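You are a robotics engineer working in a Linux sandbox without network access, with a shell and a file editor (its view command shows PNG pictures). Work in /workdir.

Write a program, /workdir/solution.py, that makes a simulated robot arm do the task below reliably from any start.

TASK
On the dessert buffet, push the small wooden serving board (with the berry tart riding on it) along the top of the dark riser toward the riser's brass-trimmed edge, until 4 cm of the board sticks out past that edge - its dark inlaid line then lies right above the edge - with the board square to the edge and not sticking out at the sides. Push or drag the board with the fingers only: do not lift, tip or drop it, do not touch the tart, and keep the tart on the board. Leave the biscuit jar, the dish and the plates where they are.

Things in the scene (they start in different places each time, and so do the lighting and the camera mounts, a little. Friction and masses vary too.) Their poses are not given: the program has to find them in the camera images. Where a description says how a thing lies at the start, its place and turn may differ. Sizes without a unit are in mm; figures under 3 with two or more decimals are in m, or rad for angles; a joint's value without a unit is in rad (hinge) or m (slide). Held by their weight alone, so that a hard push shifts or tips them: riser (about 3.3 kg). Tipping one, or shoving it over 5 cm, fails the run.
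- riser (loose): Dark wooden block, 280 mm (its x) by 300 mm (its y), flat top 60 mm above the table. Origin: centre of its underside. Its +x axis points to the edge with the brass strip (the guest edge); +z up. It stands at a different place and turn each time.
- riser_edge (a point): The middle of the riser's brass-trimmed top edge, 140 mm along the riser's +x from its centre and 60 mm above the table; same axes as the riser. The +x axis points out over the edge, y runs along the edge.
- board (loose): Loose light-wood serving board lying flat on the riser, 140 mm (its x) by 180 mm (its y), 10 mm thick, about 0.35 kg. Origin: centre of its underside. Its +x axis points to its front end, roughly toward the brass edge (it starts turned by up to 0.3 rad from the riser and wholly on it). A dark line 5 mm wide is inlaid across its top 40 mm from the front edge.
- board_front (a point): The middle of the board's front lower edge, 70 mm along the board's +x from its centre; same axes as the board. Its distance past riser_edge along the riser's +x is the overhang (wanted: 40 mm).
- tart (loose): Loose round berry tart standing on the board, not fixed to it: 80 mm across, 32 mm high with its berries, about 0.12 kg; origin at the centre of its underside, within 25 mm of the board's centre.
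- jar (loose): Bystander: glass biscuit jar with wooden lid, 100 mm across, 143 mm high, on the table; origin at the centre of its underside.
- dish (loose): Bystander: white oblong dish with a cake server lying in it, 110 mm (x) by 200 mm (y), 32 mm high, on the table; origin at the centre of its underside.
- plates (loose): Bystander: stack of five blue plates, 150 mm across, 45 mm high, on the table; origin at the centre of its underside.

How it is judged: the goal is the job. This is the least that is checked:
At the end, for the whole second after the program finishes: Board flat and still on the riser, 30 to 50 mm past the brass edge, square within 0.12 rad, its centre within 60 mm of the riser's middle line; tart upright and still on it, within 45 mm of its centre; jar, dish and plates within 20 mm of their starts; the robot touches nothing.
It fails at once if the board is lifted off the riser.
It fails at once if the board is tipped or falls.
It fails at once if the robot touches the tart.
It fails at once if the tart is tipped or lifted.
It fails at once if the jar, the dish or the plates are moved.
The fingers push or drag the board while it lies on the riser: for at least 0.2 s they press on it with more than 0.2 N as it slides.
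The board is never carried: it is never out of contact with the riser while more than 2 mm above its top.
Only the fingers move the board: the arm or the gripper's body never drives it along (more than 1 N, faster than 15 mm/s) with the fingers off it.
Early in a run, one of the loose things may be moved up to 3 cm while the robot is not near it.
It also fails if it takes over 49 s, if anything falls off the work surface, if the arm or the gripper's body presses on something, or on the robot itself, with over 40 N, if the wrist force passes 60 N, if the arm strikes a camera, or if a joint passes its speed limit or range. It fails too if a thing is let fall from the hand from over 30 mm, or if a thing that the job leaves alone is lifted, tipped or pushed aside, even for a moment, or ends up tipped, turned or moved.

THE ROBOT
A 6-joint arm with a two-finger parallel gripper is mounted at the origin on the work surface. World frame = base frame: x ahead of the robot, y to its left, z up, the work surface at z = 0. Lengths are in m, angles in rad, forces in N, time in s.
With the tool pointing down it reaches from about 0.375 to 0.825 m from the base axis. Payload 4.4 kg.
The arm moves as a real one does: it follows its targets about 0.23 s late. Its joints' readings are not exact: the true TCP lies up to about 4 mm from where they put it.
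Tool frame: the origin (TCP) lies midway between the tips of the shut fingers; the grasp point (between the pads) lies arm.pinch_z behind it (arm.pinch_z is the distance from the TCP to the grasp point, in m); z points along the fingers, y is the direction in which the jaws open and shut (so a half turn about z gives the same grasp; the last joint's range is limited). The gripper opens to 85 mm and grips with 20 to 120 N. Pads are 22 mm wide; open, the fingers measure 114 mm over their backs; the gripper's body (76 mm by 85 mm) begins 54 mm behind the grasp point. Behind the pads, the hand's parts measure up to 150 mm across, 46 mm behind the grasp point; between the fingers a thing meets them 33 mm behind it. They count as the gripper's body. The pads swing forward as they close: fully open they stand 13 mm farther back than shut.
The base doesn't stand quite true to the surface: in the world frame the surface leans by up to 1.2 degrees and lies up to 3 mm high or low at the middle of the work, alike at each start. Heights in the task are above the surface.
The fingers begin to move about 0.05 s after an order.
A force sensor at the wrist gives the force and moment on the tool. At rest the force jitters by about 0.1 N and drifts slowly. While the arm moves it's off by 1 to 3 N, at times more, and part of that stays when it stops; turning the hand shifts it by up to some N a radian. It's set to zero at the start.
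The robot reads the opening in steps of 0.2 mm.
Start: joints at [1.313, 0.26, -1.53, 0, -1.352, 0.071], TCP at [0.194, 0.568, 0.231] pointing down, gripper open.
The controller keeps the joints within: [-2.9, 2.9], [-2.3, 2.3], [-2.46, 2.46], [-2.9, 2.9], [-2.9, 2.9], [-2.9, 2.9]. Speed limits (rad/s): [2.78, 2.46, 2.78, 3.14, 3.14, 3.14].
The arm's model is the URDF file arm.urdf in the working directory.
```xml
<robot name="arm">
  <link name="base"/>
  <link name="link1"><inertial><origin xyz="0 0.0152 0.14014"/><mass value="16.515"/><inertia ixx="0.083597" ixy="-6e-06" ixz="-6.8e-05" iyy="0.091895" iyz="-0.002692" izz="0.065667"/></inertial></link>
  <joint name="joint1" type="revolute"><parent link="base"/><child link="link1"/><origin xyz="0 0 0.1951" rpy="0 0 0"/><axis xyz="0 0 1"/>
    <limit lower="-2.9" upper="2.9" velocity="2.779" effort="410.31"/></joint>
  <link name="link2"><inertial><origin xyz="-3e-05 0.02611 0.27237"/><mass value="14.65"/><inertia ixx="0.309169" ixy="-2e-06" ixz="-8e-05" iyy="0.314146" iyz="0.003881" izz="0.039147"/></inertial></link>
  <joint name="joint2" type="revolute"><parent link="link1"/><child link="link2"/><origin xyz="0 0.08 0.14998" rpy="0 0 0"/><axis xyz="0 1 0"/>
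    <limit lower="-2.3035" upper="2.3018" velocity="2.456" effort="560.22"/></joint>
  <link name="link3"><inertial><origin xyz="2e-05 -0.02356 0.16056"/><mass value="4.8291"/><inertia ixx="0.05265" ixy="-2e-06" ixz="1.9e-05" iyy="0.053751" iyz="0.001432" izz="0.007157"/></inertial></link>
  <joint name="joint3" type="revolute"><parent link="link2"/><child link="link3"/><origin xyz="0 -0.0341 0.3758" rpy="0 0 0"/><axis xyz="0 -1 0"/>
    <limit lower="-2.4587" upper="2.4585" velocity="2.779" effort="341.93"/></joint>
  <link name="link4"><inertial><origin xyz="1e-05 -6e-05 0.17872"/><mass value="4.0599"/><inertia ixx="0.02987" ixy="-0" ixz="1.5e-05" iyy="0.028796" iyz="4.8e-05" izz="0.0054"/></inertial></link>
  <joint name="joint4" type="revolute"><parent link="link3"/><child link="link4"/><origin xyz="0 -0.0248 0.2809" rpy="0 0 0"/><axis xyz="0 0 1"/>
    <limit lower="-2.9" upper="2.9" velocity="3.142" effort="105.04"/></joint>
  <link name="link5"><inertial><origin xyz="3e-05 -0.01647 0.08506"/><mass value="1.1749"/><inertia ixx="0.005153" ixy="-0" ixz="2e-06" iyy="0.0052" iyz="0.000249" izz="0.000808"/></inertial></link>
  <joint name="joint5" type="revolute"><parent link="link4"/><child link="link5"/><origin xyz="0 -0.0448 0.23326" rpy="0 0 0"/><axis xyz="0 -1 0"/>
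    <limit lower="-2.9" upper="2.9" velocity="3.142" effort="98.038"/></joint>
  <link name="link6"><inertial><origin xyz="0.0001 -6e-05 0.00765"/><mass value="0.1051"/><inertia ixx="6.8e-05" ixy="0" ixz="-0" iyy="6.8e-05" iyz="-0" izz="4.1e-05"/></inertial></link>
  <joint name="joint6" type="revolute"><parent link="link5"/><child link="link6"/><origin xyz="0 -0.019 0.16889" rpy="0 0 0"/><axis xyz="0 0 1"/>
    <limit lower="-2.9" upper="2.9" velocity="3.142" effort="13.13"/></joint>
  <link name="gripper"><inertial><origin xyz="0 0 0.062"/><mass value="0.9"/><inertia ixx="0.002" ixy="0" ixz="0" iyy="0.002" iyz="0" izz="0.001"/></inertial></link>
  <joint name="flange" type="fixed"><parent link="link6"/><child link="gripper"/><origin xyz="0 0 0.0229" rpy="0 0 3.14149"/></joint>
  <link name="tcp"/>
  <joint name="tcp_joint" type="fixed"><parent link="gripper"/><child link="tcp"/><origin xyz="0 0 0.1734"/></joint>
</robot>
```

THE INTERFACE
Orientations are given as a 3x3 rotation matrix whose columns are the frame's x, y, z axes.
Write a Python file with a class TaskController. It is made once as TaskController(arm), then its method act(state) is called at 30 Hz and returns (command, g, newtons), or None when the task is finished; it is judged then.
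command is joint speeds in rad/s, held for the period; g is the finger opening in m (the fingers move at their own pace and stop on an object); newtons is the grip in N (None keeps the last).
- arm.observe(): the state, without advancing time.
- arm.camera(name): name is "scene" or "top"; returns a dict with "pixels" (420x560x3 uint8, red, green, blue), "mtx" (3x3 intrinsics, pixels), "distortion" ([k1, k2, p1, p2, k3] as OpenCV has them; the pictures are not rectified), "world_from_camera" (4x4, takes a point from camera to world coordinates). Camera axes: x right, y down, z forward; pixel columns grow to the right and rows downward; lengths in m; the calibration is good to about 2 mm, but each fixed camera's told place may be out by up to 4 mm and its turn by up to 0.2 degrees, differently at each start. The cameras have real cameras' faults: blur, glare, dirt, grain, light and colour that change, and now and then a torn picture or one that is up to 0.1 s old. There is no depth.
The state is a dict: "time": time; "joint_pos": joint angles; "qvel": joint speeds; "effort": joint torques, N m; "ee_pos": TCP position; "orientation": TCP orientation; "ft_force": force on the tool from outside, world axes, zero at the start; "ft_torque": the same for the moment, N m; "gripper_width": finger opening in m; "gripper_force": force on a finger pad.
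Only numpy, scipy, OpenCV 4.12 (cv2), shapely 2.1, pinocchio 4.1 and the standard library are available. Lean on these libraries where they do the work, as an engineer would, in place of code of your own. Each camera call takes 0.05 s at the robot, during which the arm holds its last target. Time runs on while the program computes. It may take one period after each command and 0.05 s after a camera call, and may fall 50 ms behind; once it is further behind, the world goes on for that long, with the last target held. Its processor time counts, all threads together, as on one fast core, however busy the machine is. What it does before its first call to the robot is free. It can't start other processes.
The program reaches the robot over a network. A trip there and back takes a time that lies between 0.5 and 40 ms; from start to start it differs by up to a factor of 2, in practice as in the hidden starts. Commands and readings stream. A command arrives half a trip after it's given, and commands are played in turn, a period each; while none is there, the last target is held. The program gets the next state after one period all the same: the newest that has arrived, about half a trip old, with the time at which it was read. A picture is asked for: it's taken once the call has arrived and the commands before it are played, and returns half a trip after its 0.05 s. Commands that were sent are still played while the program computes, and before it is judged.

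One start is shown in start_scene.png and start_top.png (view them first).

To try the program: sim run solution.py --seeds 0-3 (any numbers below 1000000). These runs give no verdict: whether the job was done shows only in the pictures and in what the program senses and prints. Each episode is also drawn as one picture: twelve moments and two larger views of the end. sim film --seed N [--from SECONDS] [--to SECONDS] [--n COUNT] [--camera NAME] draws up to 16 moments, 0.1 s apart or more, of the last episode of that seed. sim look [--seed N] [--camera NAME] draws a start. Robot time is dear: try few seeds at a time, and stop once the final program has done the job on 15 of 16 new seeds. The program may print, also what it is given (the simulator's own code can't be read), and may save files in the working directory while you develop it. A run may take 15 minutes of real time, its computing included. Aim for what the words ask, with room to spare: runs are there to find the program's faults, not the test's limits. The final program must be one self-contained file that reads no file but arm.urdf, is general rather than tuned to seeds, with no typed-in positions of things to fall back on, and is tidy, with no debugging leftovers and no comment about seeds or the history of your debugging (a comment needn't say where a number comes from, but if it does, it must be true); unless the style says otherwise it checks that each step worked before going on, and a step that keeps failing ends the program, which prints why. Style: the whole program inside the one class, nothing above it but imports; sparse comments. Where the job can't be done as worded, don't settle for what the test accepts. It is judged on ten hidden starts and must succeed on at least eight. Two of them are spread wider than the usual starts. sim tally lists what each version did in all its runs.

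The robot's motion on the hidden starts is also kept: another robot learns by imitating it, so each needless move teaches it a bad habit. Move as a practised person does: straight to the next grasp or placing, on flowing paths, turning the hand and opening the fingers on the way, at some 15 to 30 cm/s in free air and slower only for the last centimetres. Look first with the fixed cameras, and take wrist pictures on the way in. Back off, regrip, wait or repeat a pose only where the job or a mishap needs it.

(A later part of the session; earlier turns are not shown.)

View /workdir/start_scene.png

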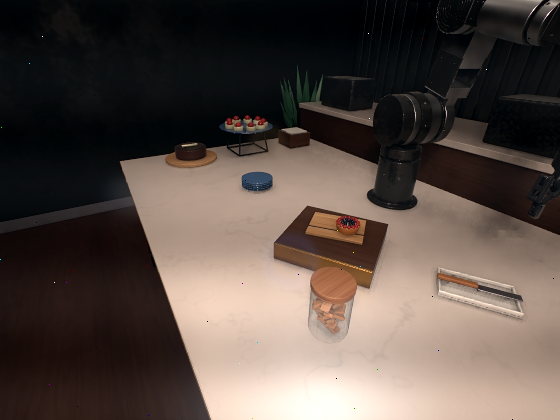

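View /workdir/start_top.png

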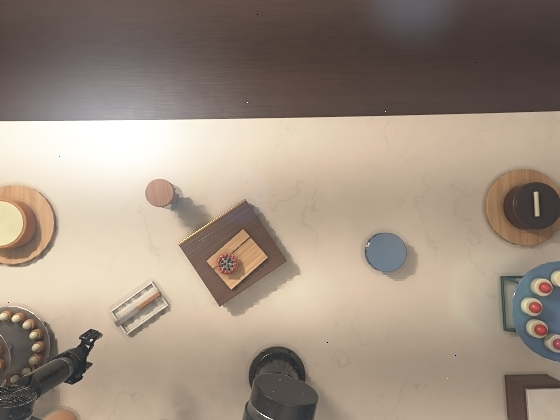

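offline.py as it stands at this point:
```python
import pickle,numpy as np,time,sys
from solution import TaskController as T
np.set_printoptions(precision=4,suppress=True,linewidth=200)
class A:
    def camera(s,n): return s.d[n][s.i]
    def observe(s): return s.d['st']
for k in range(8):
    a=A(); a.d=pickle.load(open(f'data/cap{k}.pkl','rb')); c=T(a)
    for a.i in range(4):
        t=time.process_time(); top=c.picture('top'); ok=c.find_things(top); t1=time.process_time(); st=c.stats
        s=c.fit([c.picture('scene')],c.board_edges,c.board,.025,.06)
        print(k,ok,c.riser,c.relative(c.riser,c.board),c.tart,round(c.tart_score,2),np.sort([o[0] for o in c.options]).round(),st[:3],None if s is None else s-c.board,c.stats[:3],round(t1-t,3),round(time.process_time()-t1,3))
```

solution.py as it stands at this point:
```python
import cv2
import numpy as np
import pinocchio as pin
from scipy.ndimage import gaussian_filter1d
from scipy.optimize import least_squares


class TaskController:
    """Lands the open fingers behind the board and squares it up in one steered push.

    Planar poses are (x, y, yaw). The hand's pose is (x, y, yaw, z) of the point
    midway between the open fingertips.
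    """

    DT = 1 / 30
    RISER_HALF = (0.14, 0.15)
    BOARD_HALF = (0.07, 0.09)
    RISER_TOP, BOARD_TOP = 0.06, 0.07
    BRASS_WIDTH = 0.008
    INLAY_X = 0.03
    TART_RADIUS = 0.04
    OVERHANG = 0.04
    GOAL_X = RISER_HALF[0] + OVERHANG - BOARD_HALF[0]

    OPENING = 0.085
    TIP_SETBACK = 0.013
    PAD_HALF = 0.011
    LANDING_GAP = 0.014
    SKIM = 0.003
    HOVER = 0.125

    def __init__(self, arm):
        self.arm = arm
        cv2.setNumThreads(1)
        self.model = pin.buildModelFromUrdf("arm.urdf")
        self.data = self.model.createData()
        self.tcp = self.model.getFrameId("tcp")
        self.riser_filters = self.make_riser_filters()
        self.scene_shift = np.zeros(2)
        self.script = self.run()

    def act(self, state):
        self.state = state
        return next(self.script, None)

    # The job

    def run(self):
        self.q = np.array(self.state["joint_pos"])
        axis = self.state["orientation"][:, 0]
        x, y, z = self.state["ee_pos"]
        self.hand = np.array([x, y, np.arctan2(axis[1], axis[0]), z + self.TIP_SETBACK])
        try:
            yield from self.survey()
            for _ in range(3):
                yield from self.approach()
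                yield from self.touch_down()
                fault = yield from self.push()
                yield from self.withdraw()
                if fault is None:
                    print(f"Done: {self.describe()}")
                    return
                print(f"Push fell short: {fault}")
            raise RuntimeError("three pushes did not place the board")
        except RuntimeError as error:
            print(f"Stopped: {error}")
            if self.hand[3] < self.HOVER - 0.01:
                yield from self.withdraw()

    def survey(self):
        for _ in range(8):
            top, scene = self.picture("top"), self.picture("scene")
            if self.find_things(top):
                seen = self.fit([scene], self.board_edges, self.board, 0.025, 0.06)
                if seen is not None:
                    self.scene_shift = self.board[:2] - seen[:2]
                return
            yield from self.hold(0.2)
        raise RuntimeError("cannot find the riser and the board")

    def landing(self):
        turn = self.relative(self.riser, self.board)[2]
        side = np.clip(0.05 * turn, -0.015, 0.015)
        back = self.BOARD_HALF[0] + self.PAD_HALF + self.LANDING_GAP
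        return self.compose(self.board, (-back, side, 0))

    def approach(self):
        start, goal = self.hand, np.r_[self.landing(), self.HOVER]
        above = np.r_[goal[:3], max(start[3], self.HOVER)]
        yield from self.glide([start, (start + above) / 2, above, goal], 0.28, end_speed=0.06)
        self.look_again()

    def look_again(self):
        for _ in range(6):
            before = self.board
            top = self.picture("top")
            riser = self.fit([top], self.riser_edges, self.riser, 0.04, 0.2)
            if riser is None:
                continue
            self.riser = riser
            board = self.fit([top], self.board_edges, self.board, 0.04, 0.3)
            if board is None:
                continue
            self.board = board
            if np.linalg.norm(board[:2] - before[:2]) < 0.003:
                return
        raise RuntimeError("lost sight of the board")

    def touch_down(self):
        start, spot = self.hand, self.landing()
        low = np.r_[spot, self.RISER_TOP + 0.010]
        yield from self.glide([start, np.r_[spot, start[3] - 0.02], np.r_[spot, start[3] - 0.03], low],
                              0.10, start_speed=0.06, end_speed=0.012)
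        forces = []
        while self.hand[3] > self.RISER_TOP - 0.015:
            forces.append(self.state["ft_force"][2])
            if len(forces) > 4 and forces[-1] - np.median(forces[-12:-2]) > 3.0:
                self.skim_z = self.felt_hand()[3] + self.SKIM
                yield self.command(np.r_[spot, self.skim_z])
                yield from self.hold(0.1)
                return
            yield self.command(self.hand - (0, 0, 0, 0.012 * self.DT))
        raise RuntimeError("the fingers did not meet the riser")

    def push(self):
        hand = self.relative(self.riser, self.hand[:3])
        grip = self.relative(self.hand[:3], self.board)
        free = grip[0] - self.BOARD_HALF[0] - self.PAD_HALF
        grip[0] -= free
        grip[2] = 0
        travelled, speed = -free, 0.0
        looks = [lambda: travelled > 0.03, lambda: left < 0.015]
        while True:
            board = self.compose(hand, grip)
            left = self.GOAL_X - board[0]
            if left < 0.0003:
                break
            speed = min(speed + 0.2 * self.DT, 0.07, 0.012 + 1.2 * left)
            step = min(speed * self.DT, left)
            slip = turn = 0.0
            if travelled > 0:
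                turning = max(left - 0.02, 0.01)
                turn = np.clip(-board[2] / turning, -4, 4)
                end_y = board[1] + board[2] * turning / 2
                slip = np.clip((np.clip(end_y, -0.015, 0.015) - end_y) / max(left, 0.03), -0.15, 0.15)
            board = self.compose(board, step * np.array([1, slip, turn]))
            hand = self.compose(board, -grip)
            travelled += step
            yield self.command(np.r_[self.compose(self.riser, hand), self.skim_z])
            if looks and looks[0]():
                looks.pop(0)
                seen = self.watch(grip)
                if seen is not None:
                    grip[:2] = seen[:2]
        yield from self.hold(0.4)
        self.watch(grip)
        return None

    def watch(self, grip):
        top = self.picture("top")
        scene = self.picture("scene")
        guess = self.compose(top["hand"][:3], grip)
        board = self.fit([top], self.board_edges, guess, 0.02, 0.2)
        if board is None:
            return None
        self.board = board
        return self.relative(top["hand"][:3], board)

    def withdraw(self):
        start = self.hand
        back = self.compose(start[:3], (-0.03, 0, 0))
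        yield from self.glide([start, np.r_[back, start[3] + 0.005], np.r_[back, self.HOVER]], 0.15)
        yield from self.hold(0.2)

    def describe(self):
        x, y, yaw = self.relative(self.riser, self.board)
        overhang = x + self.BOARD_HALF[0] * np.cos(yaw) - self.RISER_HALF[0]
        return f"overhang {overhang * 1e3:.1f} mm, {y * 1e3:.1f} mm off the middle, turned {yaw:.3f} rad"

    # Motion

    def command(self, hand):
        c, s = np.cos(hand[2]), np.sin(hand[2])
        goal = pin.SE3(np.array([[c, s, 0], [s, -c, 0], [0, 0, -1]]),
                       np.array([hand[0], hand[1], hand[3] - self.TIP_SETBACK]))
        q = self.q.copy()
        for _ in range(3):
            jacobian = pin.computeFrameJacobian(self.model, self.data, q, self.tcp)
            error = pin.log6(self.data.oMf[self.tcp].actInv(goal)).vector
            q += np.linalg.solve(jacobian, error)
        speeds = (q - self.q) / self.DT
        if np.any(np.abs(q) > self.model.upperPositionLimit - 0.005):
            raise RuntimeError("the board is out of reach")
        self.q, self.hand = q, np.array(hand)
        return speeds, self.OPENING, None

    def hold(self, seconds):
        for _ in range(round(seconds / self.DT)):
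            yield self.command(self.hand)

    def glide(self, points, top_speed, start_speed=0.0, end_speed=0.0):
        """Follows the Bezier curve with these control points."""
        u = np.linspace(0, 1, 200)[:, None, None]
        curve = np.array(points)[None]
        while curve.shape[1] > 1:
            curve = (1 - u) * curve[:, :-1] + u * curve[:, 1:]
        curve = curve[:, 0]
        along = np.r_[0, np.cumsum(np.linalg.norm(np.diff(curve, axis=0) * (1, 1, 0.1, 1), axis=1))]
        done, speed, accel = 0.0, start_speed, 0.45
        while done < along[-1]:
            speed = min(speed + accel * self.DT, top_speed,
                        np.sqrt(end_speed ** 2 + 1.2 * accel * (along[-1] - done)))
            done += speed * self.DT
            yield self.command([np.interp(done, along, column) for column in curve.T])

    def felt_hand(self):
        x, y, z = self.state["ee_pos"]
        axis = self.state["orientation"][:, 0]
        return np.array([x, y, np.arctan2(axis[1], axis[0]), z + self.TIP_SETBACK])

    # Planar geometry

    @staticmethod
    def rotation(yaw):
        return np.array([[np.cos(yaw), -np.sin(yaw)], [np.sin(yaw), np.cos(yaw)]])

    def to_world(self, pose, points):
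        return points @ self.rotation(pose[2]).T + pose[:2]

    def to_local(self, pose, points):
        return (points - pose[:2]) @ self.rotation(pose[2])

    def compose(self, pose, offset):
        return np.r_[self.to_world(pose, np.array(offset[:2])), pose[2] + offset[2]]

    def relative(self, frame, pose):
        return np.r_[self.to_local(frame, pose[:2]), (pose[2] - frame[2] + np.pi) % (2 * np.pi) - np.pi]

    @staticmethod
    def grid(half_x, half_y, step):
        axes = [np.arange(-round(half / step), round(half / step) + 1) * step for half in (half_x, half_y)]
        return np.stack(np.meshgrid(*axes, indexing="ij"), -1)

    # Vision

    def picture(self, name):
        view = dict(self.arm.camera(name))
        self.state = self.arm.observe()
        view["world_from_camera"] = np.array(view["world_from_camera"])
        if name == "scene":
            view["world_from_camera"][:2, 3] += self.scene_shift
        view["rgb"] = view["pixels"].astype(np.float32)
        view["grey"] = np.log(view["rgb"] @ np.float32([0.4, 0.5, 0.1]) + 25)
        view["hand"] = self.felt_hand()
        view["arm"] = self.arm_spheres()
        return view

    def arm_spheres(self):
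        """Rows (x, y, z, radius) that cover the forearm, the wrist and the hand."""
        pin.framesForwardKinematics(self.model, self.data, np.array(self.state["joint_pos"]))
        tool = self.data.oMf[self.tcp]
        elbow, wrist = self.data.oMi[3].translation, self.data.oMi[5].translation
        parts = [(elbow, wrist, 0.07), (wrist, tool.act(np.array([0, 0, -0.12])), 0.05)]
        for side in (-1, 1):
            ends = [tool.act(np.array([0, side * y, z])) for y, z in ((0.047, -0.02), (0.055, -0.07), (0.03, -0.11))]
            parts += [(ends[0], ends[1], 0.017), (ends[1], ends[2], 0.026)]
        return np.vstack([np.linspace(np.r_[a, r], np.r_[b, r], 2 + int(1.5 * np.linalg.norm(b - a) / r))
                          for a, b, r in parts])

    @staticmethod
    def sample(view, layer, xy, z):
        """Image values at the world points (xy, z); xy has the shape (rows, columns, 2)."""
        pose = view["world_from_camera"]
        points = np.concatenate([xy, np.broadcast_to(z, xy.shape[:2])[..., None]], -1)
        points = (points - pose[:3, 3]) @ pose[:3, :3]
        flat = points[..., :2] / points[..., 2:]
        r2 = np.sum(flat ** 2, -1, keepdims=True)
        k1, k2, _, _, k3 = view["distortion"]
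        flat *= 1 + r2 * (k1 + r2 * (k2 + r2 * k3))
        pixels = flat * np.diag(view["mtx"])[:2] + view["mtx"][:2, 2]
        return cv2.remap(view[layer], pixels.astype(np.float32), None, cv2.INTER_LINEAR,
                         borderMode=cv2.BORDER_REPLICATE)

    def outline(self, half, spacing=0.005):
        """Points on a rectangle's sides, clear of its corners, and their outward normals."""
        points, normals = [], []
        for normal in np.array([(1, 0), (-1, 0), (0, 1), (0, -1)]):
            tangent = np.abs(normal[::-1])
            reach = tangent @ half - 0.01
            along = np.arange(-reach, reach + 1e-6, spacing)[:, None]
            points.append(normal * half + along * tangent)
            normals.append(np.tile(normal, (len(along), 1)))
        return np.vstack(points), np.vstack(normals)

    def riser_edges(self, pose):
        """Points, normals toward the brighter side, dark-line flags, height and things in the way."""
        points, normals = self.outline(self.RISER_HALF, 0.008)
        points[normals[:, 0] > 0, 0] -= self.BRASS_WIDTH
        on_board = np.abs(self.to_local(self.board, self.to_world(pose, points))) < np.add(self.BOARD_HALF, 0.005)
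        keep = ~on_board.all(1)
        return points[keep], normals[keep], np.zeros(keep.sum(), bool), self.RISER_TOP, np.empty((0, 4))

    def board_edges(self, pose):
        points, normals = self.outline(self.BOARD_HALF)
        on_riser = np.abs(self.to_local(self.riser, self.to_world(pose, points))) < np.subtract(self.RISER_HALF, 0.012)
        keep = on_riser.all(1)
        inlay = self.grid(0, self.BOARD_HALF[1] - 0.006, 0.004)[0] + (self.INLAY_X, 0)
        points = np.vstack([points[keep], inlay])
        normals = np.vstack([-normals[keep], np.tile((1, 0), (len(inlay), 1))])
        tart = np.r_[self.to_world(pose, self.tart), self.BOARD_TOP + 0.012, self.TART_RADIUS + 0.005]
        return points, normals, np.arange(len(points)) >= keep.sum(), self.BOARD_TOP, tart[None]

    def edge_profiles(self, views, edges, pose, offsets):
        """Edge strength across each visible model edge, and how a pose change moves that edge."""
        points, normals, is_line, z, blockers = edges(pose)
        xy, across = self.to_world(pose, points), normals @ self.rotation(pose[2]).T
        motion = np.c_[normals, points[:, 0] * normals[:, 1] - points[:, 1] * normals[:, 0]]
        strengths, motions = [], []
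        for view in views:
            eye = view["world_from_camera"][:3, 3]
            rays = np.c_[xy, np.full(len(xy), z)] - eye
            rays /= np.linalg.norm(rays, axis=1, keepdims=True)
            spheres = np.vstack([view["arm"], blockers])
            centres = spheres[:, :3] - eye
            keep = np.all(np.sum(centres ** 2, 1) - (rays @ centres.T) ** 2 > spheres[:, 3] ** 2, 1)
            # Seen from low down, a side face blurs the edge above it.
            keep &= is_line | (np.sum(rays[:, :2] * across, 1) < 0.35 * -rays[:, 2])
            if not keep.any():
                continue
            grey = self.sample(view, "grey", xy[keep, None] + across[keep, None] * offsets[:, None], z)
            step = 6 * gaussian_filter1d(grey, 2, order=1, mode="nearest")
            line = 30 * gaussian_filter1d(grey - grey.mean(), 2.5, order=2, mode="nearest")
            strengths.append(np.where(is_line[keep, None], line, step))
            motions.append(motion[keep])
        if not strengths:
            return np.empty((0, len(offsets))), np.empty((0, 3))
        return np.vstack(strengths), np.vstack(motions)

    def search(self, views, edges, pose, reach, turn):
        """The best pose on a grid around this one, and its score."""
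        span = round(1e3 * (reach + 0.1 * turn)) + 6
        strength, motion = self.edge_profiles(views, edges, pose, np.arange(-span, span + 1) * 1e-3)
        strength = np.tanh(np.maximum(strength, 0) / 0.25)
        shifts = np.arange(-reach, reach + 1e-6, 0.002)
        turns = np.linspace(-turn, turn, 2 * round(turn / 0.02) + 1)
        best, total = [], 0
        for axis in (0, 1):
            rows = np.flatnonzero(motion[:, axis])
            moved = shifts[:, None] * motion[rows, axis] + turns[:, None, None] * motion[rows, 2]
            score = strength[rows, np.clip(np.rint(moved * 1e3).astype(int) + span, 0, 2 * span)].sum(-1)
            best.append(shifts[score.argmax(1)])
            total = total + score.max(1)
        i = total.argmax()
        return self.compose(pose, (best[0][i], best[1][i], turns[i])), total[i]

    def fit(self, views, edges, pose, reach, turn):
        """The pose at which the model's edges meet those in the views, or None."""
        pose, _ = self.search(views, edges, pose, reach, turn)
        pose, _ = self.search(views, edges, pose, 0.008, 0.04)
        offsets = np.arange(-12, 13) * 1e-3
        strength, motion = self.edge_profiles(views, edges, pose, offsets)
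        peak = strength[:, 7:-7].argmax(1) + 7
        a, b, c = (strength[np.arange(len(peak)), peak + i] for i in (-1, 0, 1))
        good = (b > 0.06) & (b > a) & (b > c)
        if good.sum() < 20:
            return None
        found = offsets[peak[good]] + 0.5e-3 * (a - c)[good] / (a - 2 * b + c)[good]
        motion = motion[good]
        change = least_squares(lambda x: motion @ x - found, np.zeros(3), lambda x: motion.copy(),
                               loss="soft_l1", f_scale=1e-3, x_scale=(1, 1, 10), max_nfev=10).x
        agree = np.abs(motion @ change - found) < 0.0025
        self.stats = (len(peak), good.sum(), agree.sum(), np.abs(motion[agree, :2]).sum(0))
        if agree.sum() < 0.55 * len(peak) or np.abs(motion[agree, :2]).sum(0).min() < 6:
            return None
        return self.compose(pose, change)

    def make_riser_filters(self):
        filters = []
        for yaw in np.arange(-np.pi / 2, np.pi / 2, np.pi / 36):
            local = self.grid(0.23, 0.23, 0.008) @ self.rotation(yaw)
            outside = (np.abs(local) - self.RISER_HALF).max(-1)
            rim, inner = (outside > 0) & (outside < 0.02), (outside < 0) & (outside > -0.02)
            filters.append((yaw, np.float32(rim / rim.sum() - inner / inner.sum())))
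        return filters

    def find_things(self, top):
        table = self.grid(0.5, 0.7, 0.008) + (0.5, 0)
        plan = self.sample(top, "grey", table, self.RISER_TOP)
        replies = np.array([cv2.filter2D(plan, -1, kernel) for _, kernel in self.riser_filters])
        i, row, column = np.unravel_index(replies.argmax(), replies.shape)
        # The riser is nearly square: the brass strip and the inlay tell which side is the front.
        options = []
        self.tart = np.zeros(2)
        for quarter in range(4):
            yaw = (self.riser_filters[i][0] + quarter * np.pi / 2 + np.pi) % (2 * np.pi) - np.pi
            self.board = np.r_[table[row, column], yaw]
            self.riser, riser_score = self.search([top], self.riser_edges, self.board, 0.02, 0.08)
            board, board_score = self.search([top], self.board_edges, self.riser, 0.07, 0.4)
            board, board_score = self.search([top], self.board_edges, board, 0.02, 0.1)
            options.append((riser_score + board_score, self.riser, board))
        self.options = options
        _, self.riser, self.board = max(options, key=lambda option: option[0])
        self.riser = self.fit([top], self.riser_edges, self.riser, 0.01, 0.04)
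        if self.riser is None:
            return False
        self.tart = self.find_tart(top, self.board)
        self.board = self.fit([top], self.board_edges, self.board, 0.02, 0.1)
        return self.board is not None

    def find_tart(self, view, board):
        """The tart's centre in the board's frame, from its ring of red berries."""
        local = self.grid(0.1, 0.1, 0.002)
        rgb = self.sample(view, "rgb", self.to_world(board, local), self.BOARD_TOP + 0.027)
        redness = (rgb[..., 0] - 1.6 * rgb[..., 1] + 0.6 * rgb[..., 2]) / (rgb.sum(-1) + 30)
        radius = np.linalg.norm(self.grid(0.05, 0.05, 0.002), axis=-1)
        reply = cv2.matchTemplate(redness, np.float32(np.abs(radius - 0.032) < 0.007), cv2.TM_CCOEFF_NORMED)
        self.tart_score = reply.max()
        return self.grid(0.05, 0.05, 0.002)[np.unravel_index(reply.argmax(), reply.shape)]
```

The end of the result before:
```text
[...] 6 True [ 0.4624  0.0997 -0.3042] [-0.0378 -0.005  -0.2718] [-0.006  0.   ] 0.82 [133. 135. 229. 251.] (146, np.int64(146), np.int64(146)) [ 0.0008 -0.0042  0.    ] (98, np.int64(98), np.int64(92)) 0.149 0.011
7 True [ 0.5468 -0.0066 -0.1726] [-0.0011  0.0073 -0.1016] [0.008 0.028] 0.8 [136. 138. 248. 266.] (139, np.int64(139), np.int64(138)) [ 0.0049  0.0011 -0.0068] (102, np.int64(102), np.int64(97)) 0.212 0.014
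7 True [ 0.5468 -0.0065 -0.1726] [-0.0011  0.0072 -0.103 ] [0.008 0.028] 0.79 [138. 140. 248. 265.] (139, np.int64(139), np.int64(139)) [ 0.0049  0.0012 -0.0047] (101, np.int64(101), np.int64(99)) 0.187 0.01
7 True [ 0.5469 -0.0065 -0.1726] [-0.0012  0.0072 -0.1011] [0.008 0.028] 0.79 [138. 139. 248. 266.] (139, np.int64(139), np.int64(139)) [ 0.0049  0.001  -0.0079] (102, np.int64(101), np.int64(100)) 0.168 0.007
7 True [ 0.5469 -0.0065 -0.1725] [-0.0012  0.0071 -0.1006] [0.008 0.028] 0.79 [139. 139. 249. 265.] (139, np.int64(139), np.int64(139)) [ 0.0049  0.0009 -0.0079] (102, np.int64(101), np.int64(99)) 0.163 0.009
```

```bash
cd /workdir; cat > dbg_tail.py <<'E'


import pickle, os, time
Base = TaskController
class TaskController(Base):
    def __init__(s, arm):
        super().__init__(arm); s.log=[]; s.pics=[]; s.ev=[]
        np.set_printoptions(precision=4,suppress=True,linewidth=200)
    def picture(s, name):
        t=s.state['time']; v=super().picture(name)
        s.pics.append((name,t,s.state['time'],{k:v[k] for k in v if k not in('rgb','grey')},s.state)); return v
    def fit(s, views, edges, pose, *a):
        s.stats=None; r=super().fit(views, edges, pose, *a)
        s.ev.append((len(s.pics),edges.__name__,pose,r,getattr(s,'riser',None),s.tart))
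        return r
    def run(s):
        yield from super().run()
        s.t_end=s.state['time']
        a=s.hand; b=a+(-0.0,0.25,0,0.13); b[0]=0.36
        yield from s.glide([a,a+(0,0,0,0.13),b],0.4)
        yield from s.hold(0.2)
        v=s.picture('top'); s.picture('scene')
        s.riser=s.fit([v],s.riser_edges,s.riser,.02,.1); s.board=s.fit([v],s.board_edges,s.board,.03,.2)
        print('CLEAR VIEW', s.describe(), 'tart', s.tart, s.find_tart(v,s.board), 'skim',getattr(s,'skim_z',None),'t',s.t_end,'riser',s.riser)
    def act(s, st):
        r=super().act(st); s.log.append((st,s.hand.copy()))
        if r is None:
            k=len(os.listdir('runs')); pickle.dump(dict(log=s.log,pics=s.pics,ev=s.ev,shift=s.scene_shift),open(f'runs/{k}.pkl','wb')); print('log',k)
        return r
E
mkdir -p runs; cat solution.py dbg_tail.py > dbg.py; sim run dbg.py --seeds 4-4; ls pics
```

```text
seed 4: stopped at 0.58 s: the program stopped with an error, or used up its computing time (0.58 s, 0.12 s of it while the program computed)
  peaks (forces smoothed over 0.04 s; joint_speed as a share of its limit): {'wrist_N': 5.2, 'joint_speed': 0.61}
  printed:
    Traceback (most recent call last):
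      File "/workdir/dbg.py", line 444, in act
        r=super().act(st); s.log.append((st,s.hand.copy()))
      File "/workdir/dbg.py", line 44, in act
        return next(self.script, None)
      File "/workdir/dbg.py", line 438, in run
        yield from s.glide([a,a+(0,0,0,0.13),b],0.4)
      File "/workdir/dbg.py", line 214, in glide
        yield self.command([np.interp(done, along, column) for column in curve.T])
              ~~~~~~~~~~~~^^^^^^^^^^^^^^^^^^^^^^^^^^^^^^^^^^^^^^^^^^^^^^^^^^^^^^^^
      File "/workdir/dbg.py", line 193, in command
        raise RuntimeError("the board is out of reach")
    RuntimeError: the board is out of reach
    Stopped: the board is out of reach
seed 4 drawn, picture: /workdir/pics/film_9_4.png
1 run
all_scene.png
all_top.png
film_9_4.png
look_1.png
r.png
rect.png
```

```bash
cd /workdir; python - <<'E'
s=open('solution.py').read()
s=s.replace("""            error = pin.log6(self.data.oMf""","""            pin.framesForwardKinematics(self.model, self.data, q)
            error = pin.log6(self.data.oMf""")
open('solution.py','w').write(s)
E
cat > dry.py <<'E'
import pickle,numpy as np
from solution import TaskController as T
np.set_printoptions(precision=4,suppress=True,linewidth=200)
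class A:
    def camera(s,n): return s.d[n][0]
    def observe(s): return s.d['st']
for k in range(8):
    a=A(); a.d=pickle.load(open(f'data/cap{k}.pkl','rb')); c=T(a); Q=[];V=[]
    while (r:=c.act(a.d['st'])) is not None: Q.append(c.q);V.append(r[0])
    print(k,len(Q),np.abs(Q).max(0),np.abs(V).max(0))
E
python dry.py
```

```text
Stopped: the fingers did not meet the riser
0 209 [1.3126 0.3424 1.9004 0.     1.3504 0.8163] [0.549  0.3367 0.3686 0.0027 0.2847 0.399 ]
Stopped: the fingers did not meet the riser
1 219 [1.3127 0.3206 2.1273 0.     1.3502 0.7403] [0.7234 0.5068 0.5417 0.0016 0.3359 0.4636]
Stopped: the fingers did not meet the riser
2 213 [1.3129 0.4141 2.3513 0.     1.3576 0.9595] [0.7388 0.5219 0.5572 0.0026 0.4045 0.5951]
Stopped: the fingers did not meet the riser
3 206 [1.3128 0.2587 2.1927 0.     1.3503 1.1146] [0.6156 0.4381 0.4767 0.0033 0.3531 0.6237]
Stopped: the fingers did not meet the riser
4 206 [1.3127 0.2586 2.1858 0.     1.3503 0.3201] [0.6378 0.4468 0.4847 0.0024 0.3526 0.2645]
Stopped: the fingers did not meet the riser
5 201 [1.3126 0.2587 2.1065 0.     1.3503 0.5638] [0.5833 0.4032 0.4299 0.0003 0.33   0.3504]
Stopped: the fingers did not meet the riser
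6 195 [1.3128 0.3232 2.3624 0.     1.3503 1.1779] [0.5933 0.4936 0.5329 0.0007 0.4049 0.7562]
Stopped: the fingers did not meet the riser
7 210 [1.3127 0.2586 2.1606 0.     1.3503 0.4445] [0.6417 0.448  0.4856 0.002  0.345  0.3163]
```

```bash
cd /workdir; cat solution.py dbg_tail.py > dbg.py; sim run dbg.py --seeds 4-4; ls pics
```

```text
seed 4: stopped at 5.10 s: the force at the wrist passed 60 N (5.1 s, 0.11 s of it while the program computed)
  peaks (forces smoothed over 0.04 s; joint_speed as a share of its limit): {'wrist_N': 60.22, 'joint_speed': 0.22}
seed 4 drawn, picture: /workdir/pics/film_10_4.png
1 run
all_scene.png
all_top.png
film_10_4.png
film_9_4.png
look_1.png
r.png
rect.png
```

View /workdir/pics/film_10_4.png

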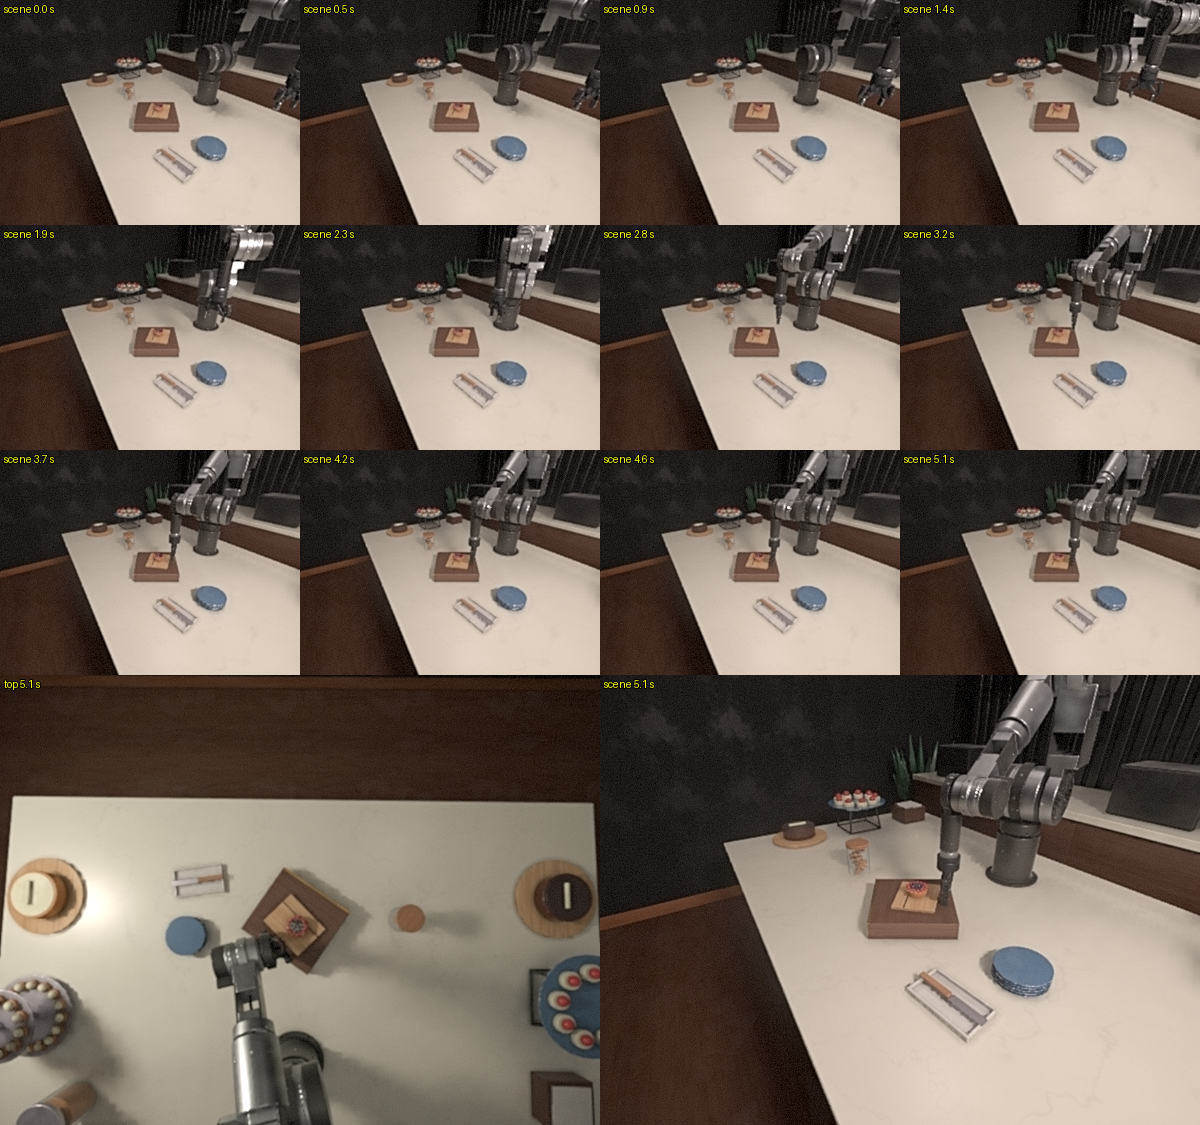

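```bash
cd /workdir; sed -i 's/0\.012 \* self.DT/0.005 * self.DT/; s/start_speed=0.06, end_speed=0.012/start_speed=0.06, end_speed=0.005/; s/> 3.0:/> 2.0:/' solution.py
sed 's/^        if r is None:/        if 3.6<st["time"]<8.5: print(round(st["time"],3), s.hand[3:]*1e3, s.felt_hand()[3:]*1e3, st["ft_force"].round(1), round(st["gripper_width"],4))\n&/' dbg_tail.py > t2.py; cat solution.py t2.py > dbg.py; sim run dbg.py --seeds 4-4
```

```text
seed 4: stopped at 13.20 s: the program stopped with an error, or used up its computing time (13.2 s, 0.11 s of it while the program computed)
  peaks (forces smoothed over 0.04 s; joint_speed as a share of its limit): {'wrist_N': 41.65, 'joint_speed': 0.23}
  printed:
    Traceback (most recent call last):
      File "/workdir/dbg.py", line 445, in act
        r=super().act(st); s.log.append((st,s.hand.copy()))
      File "/workdir/dbg.py", line 44, in act
        return next(self.script, None)
      File "/workdir/dbg.py", line 442, in run
        s.riser=s.fit([v],s.riser_edges,s.riser,.02,.1); s.board=s.fit([v],s.board_edges,s.board,.03,.2)
                                                                 ~~~~~^^^^^^^^^^^^^^^^^^^^^^^^^^^^^^^^^^
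      File "/workdir/dbg.py", line 432, in fit
        s.stats=None; r=super().fit(views, edges, pose, *a)
                        ~~~~~~~~~~~^^^^^^^^^^^^^^^^^^^^^^^^
      File "/workdir/dbg.py", line 359, in fit
        pose, _ = self.search(views, edges, pose, reach, turn)
                  ~~~~~~~~~~~^^^^^^^^^^^^^^^^^^^^^^^^^^^^^^^^^
      File "/workdir/dbg.py", line 343, in search
        strength, motion = self.edge_profiles(views, edges, pose, np.arange(-span, span + 1) * 1e-3)
                           ~~~~~~~~~~~~~~~~~~^^^^^^^^^^^^^^^^^^^^^^^^^^^^^^^^^^^^^^^^^^^^^^^^^^^^^^^
      File "/workdir/dbg.py", line 316, in edge_profiles
        points, normals, is_line, z, blockers = edges(pose)
                                                ~~~~~^^^^^^
      File "/workdir/dbg.py", line 306, in board_edges
        on_riser = np.abs(self.to_local(self.riser, self.to_world(pose, points))) < np.subtract(self.RISER_HALF, 0.012)
                          ~~~~~~~~~~~~~^^^^^^^^^^^^^^^^^^^^^^^^^^^^^^^^^^^^^^^^^
      File "/workdir/dbg.py", line 232, in to_local
        return (points - pose[:2]) @ self.rotation(pose[2])
                         ~~~~^^^^
    TypeError: 'NoneType' object is not subscriptable
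    3.625 [75.5958] [99.7524] [0.8 3.3 0. ] 0.085
    3.658 [73.7559] [95.9579] [ 0.7  2.9 -1.4] 0.085
    3.692 [72.2455] [92.1882] [ 0.8  2.1 -0.3] 0.085
    3.725 [71.0729] [88.5577] [2.1 2.1 1.4] 0.085
    3.758 [70.2534] [85.1053] [1.  2.6 0.1] 0.085
    3.792 [70.] [81.9594] [1.5 3.  0. ] 0.085
    3.825 [69.8333] [79.1761] [ 1.   1.8 -0.2] 0.085
    3.858 [69.6667] [76.738] [0.8 2.2 0.1] 0.085
    3.892 [69.5] [74.7576] [ 0.5  2.3 -0.9] 0.085
    3.925 [69.3333] [73.1812] [ 1.   2.5 -0.8] 0.085
    3.958 [69.1667] [72.0287] [ 0.7  2.  -0.8] 0.085
    3.992 [69.] [71.2684] [ 0.9  1.8 -0.5] 0.085
    4.025 [68.8333] [70.8019] [ 1.   2.2 -0.6] 0.085
    4.058 [68.6667] [70.6529] [ 0.9  2.4 -0.5] 0.085
    4.092 [68.5] [70.5742] [ 1.2  2.4 -0.4] 0.085
    4.125 [68.3333] [70.5347] [ 1.3  2.3 -0.4] 0.085
    4.158 [68.1667] [70.5011] [ 0.9  1.9 -0. ] 0.085
    4.192 [68.] [70.4641] [ 1.   1.8 -0.1] 0.085
    4.225 [67.8333] [70.4364] [1.3 2.3 0.1] 0.085
    4.258 [67.6667] [70.3862] [ 1.1  2.3 -0.3] 0.085
    4.292 [67.5] [70.3121] [ 1.1  2.2 -0.4] 0.085
    4.325 [67.3333] [70.2319] [ 1.1  2.2 -0.1] 0.085
    4.358 [67.1667] [70.1465] [ 1.1  2.3 -0. ] 0.085
    4.392 [67.] [69.9815] [ 1.1  2.2 -0.1] 0.085
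    4.425 [66.8333] [69.7559] [1.3 2.2 0.2] 0.085
    4.458 [66.6667] [69.4716] [ 1.1  2.2 -0.2] 0.085
    4.492 [66.5] [69.1259] [ 1.   2.4 -0.3] 0.085
    4.525 [66.3333] [68.7879] [ 1.2  2.6 -0. ] 0.085
    4.558 [66.1667] [68.4117] [ 1.1  2.9 -0.4] 0.085
    4.592 [66.] [68.0331] [ 1.2  2.6 -0.1] 0.085
    4.625 [65.8333] [67.7105] [ 1.2  2.4 -0.1] 0.085
    4.658 [65.6667] [67.3743] [ 1.6  2.5 -0.2] 0.085
    4.692 [65.5] [67.1335] [ 1.4  2.3 -0. ] 0.085
    4.725 [65.3333] [66.8805] [ 1.3  2.3 -0.1] 0.085
    4.758 [65.1667] [66.676] [1.3 2.2 0.2] 0.085
    4.792 [65.] [66.5052] [1.1 2.1 0.4] 0.085
    4.825 [64.8333] [66.384] [1.3 2.3 0.3] 0.085
    4.858 [64.6667] [66.2438] [1.3 2.5 0.4] 0.085
    4.892 [64.5] [66.1507] [1.2 2.6 0.1] 0.085
    4.925 [64.3333] [66.0273] [1.1 2.4 0.2] 0.085
    4.958 [64.1667] [65.9425] [0.9 2.5 0.1] 0.085
    4.992 [64.] [65.7836] [1.2 2.4 0. ] 0.085
    5.025 [63.8333] [65.6455] [ 1.1  2.6 -0. ] 0.085
    5.058 [63.6667] [65.4646] [ 1.1  2.7 -0.2] 0.085
    5.092 [63.5] [65.3203] [ 1.   2.8 -0.1] 0.085
    5.125 [63.3333] [65.1438] [ 1.2  2.6 -0.2] 0.085
    5.158 [63.1667] [64.9568] [ 1.1  2.6 -0.1] 0.085
    5.192 [63.] [64.7669] [ 1.   2.5 -0.1] 0.085
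    5.225 [62.8333] [64.5769] [ 1.4  2.5 -0.2] 0.085
    5.258 [62.6667] [64.3537] [ 1.3  2.2 -0. ] 0.085
    5.292 [62.5] [64.1931] [1.1 2.5 0.3] 0.085
    5.325 [62.3333] [64.0273] [1.1 2.4 0.1] 0.085
    5.358 [62.1667] [63.8263] [0.9 2.6 0. ] 0.085
    5.392 [62.] [63.6709] [0.8 2.4 0.1] 0.085
    5.425 [61.8333] [63.5082] [ 1.   2.4 -0.1] 0.085
    5.458 [61.6667] [63.3417] [ 1.1  2.3 -0.1] 0.085
    5.492 [61.5] [63.1783] [ 1.3  2.4 -0. ] 0.085
    5.525 [61.3333] [63.0226] [ 1.2  2.4 -0.2] 0.085
    5.558 [61.1667] [62.8498] [1.2 2.5 0. ] 0.085
    5.592 [61.] [62.7205] [1.4 2.6 0.1] 0.085
    5.625 [60.8333] [62.5193] [1.2 2.5 0. ] 0.085
    5.658 [60.6667] [62.4014] [ 1.1  2.7 -0. ] 0.085
    5.692 [60.5] [62.2665] [1.3 2.3 0.1] 0.085
    5.725 [60.3333] [62.0412] [1.2 2.3 0.3] 0.085
    5.758 [60.1667] [61.9069] [1.3 2.4 0.2] 0.085
    5.792 [60.] [61.7487] [1.1 2.4 0.3] 0.085
    5.825 [59.8333] [61.5671] [1.1 2.3 0.1] 0.085
    5.858 [59.6667] [61.3921] [ 0.9  2.3 -0.1] 0.085
    5.892 [59.5] [61.1866] [ 1.   2.3 -0.1] 0.085
    5.925 [59.3333] [61.0692] [ 1.   2.2 -0.1] 0.085
    5.958 [59.1667] [60.8529] [ 1.   2.4 -0. ] 0.085
    5.992 [59.] [60.6847] [1.1 2.2 0.1] 0.085
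    6.025 [58.8333] [60.5016] [1.1 2.3 0. ] 0.085
    6.058 [58.6667] [60.3313] [ 1.3  2.6 -0.2] 0.085
    6.092 [63.2023] [60.2023] [0.7 2.7 4. ] 0.085
    6.125 [63.2023] [60.1156] [-1.4  3.  12.3] 0.085
    6.158 [63.2023] [60.0329] [-2.5  3.4 18.6] 0.085
    6.192 [63.2023] [60.0106] [-2.5  3.6 20.4] 0.085
    6.225 [63.2023] [60.0305] [-2.4  3.7 20.6] 0.085
    6.258 [63.2023] [60.0218] [-2.4  3.6 20.4] 0.085
    6.292 [63.2023] [60.033] [-2.5  3.6 20.4] 0.085
    6.325 [63.2023] [60.0464] [-2.4  3.6 20.4] 0.085
    6.358 [63.2023] [60.0282] [-2.5  3.6 20.4] 0.085
    6.392 [63.2023] [60.0246] [-2.5  3.9 20.5] 0.085
    6.425 [63.2023] [60.0161] [-4.2  8.2 21. ] 0.085
    6.458 [63.2023] [60.0239] [-6.4 14.5 22. ] 0.085
    6.492 [63.2023] [60.0147] [-2.9 11.8 21.1] 0.085
    6.525 [63.2023] [60.0389] [-2.6 14.3 21.4] 0.085
    6.558 [63.2023] [60.0324] [-2.6 13.7 21.8] 0.085
    6.592 [63.2023] [60.025] [-3.7 13.6 21.5] 0.085
    6.625 [63.2023] [60.0391] [-4.7 12.9 18.2] 0.085
    6.658 [63.2023] [60.1493] [-5.1 10.5 12.4] 0.085
    6.692 [63.2023] [60.2186] [-2.9  7.5  7.1] 0.085
    6.725 [63.2023] [60.2025] [-3.4  8.2  5.9] 0.085
    6.758 [63.2023] [60.1798] [-4.4  9.1  7.5] 0.085
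    6.792 [63.2023] [60.1489] [-5.9 11.7 11.3] 0.085
    6.825 [63.2023] [60.1367] [-10.2  19.9  19.4] 0.085
    6.858 [63.2023] [60.2083] [-5.1  7.5 18.9] 0.085
    6.892 [63.2023] [60.1697] [-5.5 12.8 19.6] 0.085
    6.925 [63.2023] [60.1924] [-4.9 12.1 20.4] 0.085
    6.958 [63.2023] [60.1795] [-4.5 10.6 21.5] 0.085
    6.992 [63.2023] [60.1744] [-4.4 11.9 22.6] 0.085
    7.025 [63.2023] [60.3026] [-5.5 11.6 23.3] 0.085
    7.158 [63.2023] [60.2462] [-5.9  9.9 23.9] 0.085
    7.192 [63.2023] [60.2542] [-5.8 10.2 27. ] 0.085
    7.225 [63.2023] [60.1969] [-6.9 11.2 29.8] 0.085
    7.258 [63.2023] [60.2367] [-7.2 12.6 30.5] 0.085
    7.292 [63.2023] [60.2679] [-0.3  4.9 26.1] 0.085
    7.325 [63.2023] [60.3437] [ 0.7  5.6 22.6] 0.085
    7.358 [63.2023] [60.3591] [-3.8  8.6 19.9] 0.085
    7.392 [63.2023] [60.3792] [-5.5  9.2 18. ] 0.085
    7.425 [63.2023] [60.4206] [-5.2  9.8 17.2] 0.085
    7.458 [63.2023] [60.4553] [-6.2 12.8 19.5] 0.085
    7.492 [63.2023] [60.4209] [-7.  10.8 20.5] 0.085
    7.525 [63.2023] [60.431] [-5.9 10.5 20.9] 0.085
    7.558 [63.2023] [60.4566] [-6.4 10.8 22.1] 0.085
    7.592 [63.2023] [60.4297] [-6.5 10.4 23.9] 0.085
    7.625 [63.2023] [60.4116] [-7.3 12.6 25.3] 0.085
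    7.658 [63.2023] [60.4617] [-6.3 12.  25.9] 0.085
    7.692 [63.2023] [60.412] [-8.8 15.2 28.4] 0.085
    7.725 [63.2023] [60.4932] [-6.3  9.1 27.3] 0.085
    7.758 [63.2023] [60.4872] [-7.4 11.7 28.3] 0.085
    7.792 [63.2023] [60.5205] [-6.2  9.8 27.4] 0.085
    7.825 [63.2023] [60.4999] [-9.3 14.9 28.6] 0.085
    7.858 [63.2023] [60.5413] [-7.  10.6 28.4] 0.085
    7.892 [63.2023] [60.5238] [-6.5 12.  28.3] 0.085
    7.925 [63.2023] [60.5482] [-9.2 14.7 29.4] 0.085
    7.958 [63.2023] [60.5777] [-7.2 11.1 28.9] 0.085
    7.992 [63.2023] [60.5804] [-8.7 13.5 29.8] 0.085
    8.025 [63.2023] [60.6027] [-8.3 11.3 31.1] 0.085
    8.058 [63.2023] [60.6011] [-6.7  8.  29.7] 0.085
    8.092 [63.2023] [60.6347] [-8.4 11.5 30.9] 0.085
    8.125 [63.2023] [60.6024] [-8.8 11.4 32.5] 0.085
    8.158 [63.2023] [60.6444] [-7.7  9.7 33.1] 0.085
    8.192 [63.2023] [60.631] [-8.7 10.4 33.1] 0.085
    8.225 [63.2023] [60.6567] [-4.6  7.  31.5] 0.085
    8.258 [63.2023] [60.6478] [-9.9 15.3 34.7] 0.085
    8.292 [63.2023] [60.6576] [-8.9 11.3 34.2] 0.085
    8.325 [63.2023] [60.6993] [-8.5 11.8 33.6] 0.085
    8.358 [63.2023] [60.6825] [-9.4 12.2 33.8] 0.085
    8.392 [63.2023] [60.7071] [-10.1  11.6  33.4] 0.085
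    8.425 [63.2023] [60.7481] [-10.3  11.2  33.6] 0.085
    8.458 [63.2023] [60.7462] [-10.2  11.5  34.2] 0.085
    8.492 [63.2023] [60.7364] [-10.2  11.5  34.2] 0.085
    Done: overhang 39.6 mm, -28.1 mm off the middle, turned -0.209 rad
seed 4 drawn, picture: /workdir/pics/film_11_4.png
1 run
```

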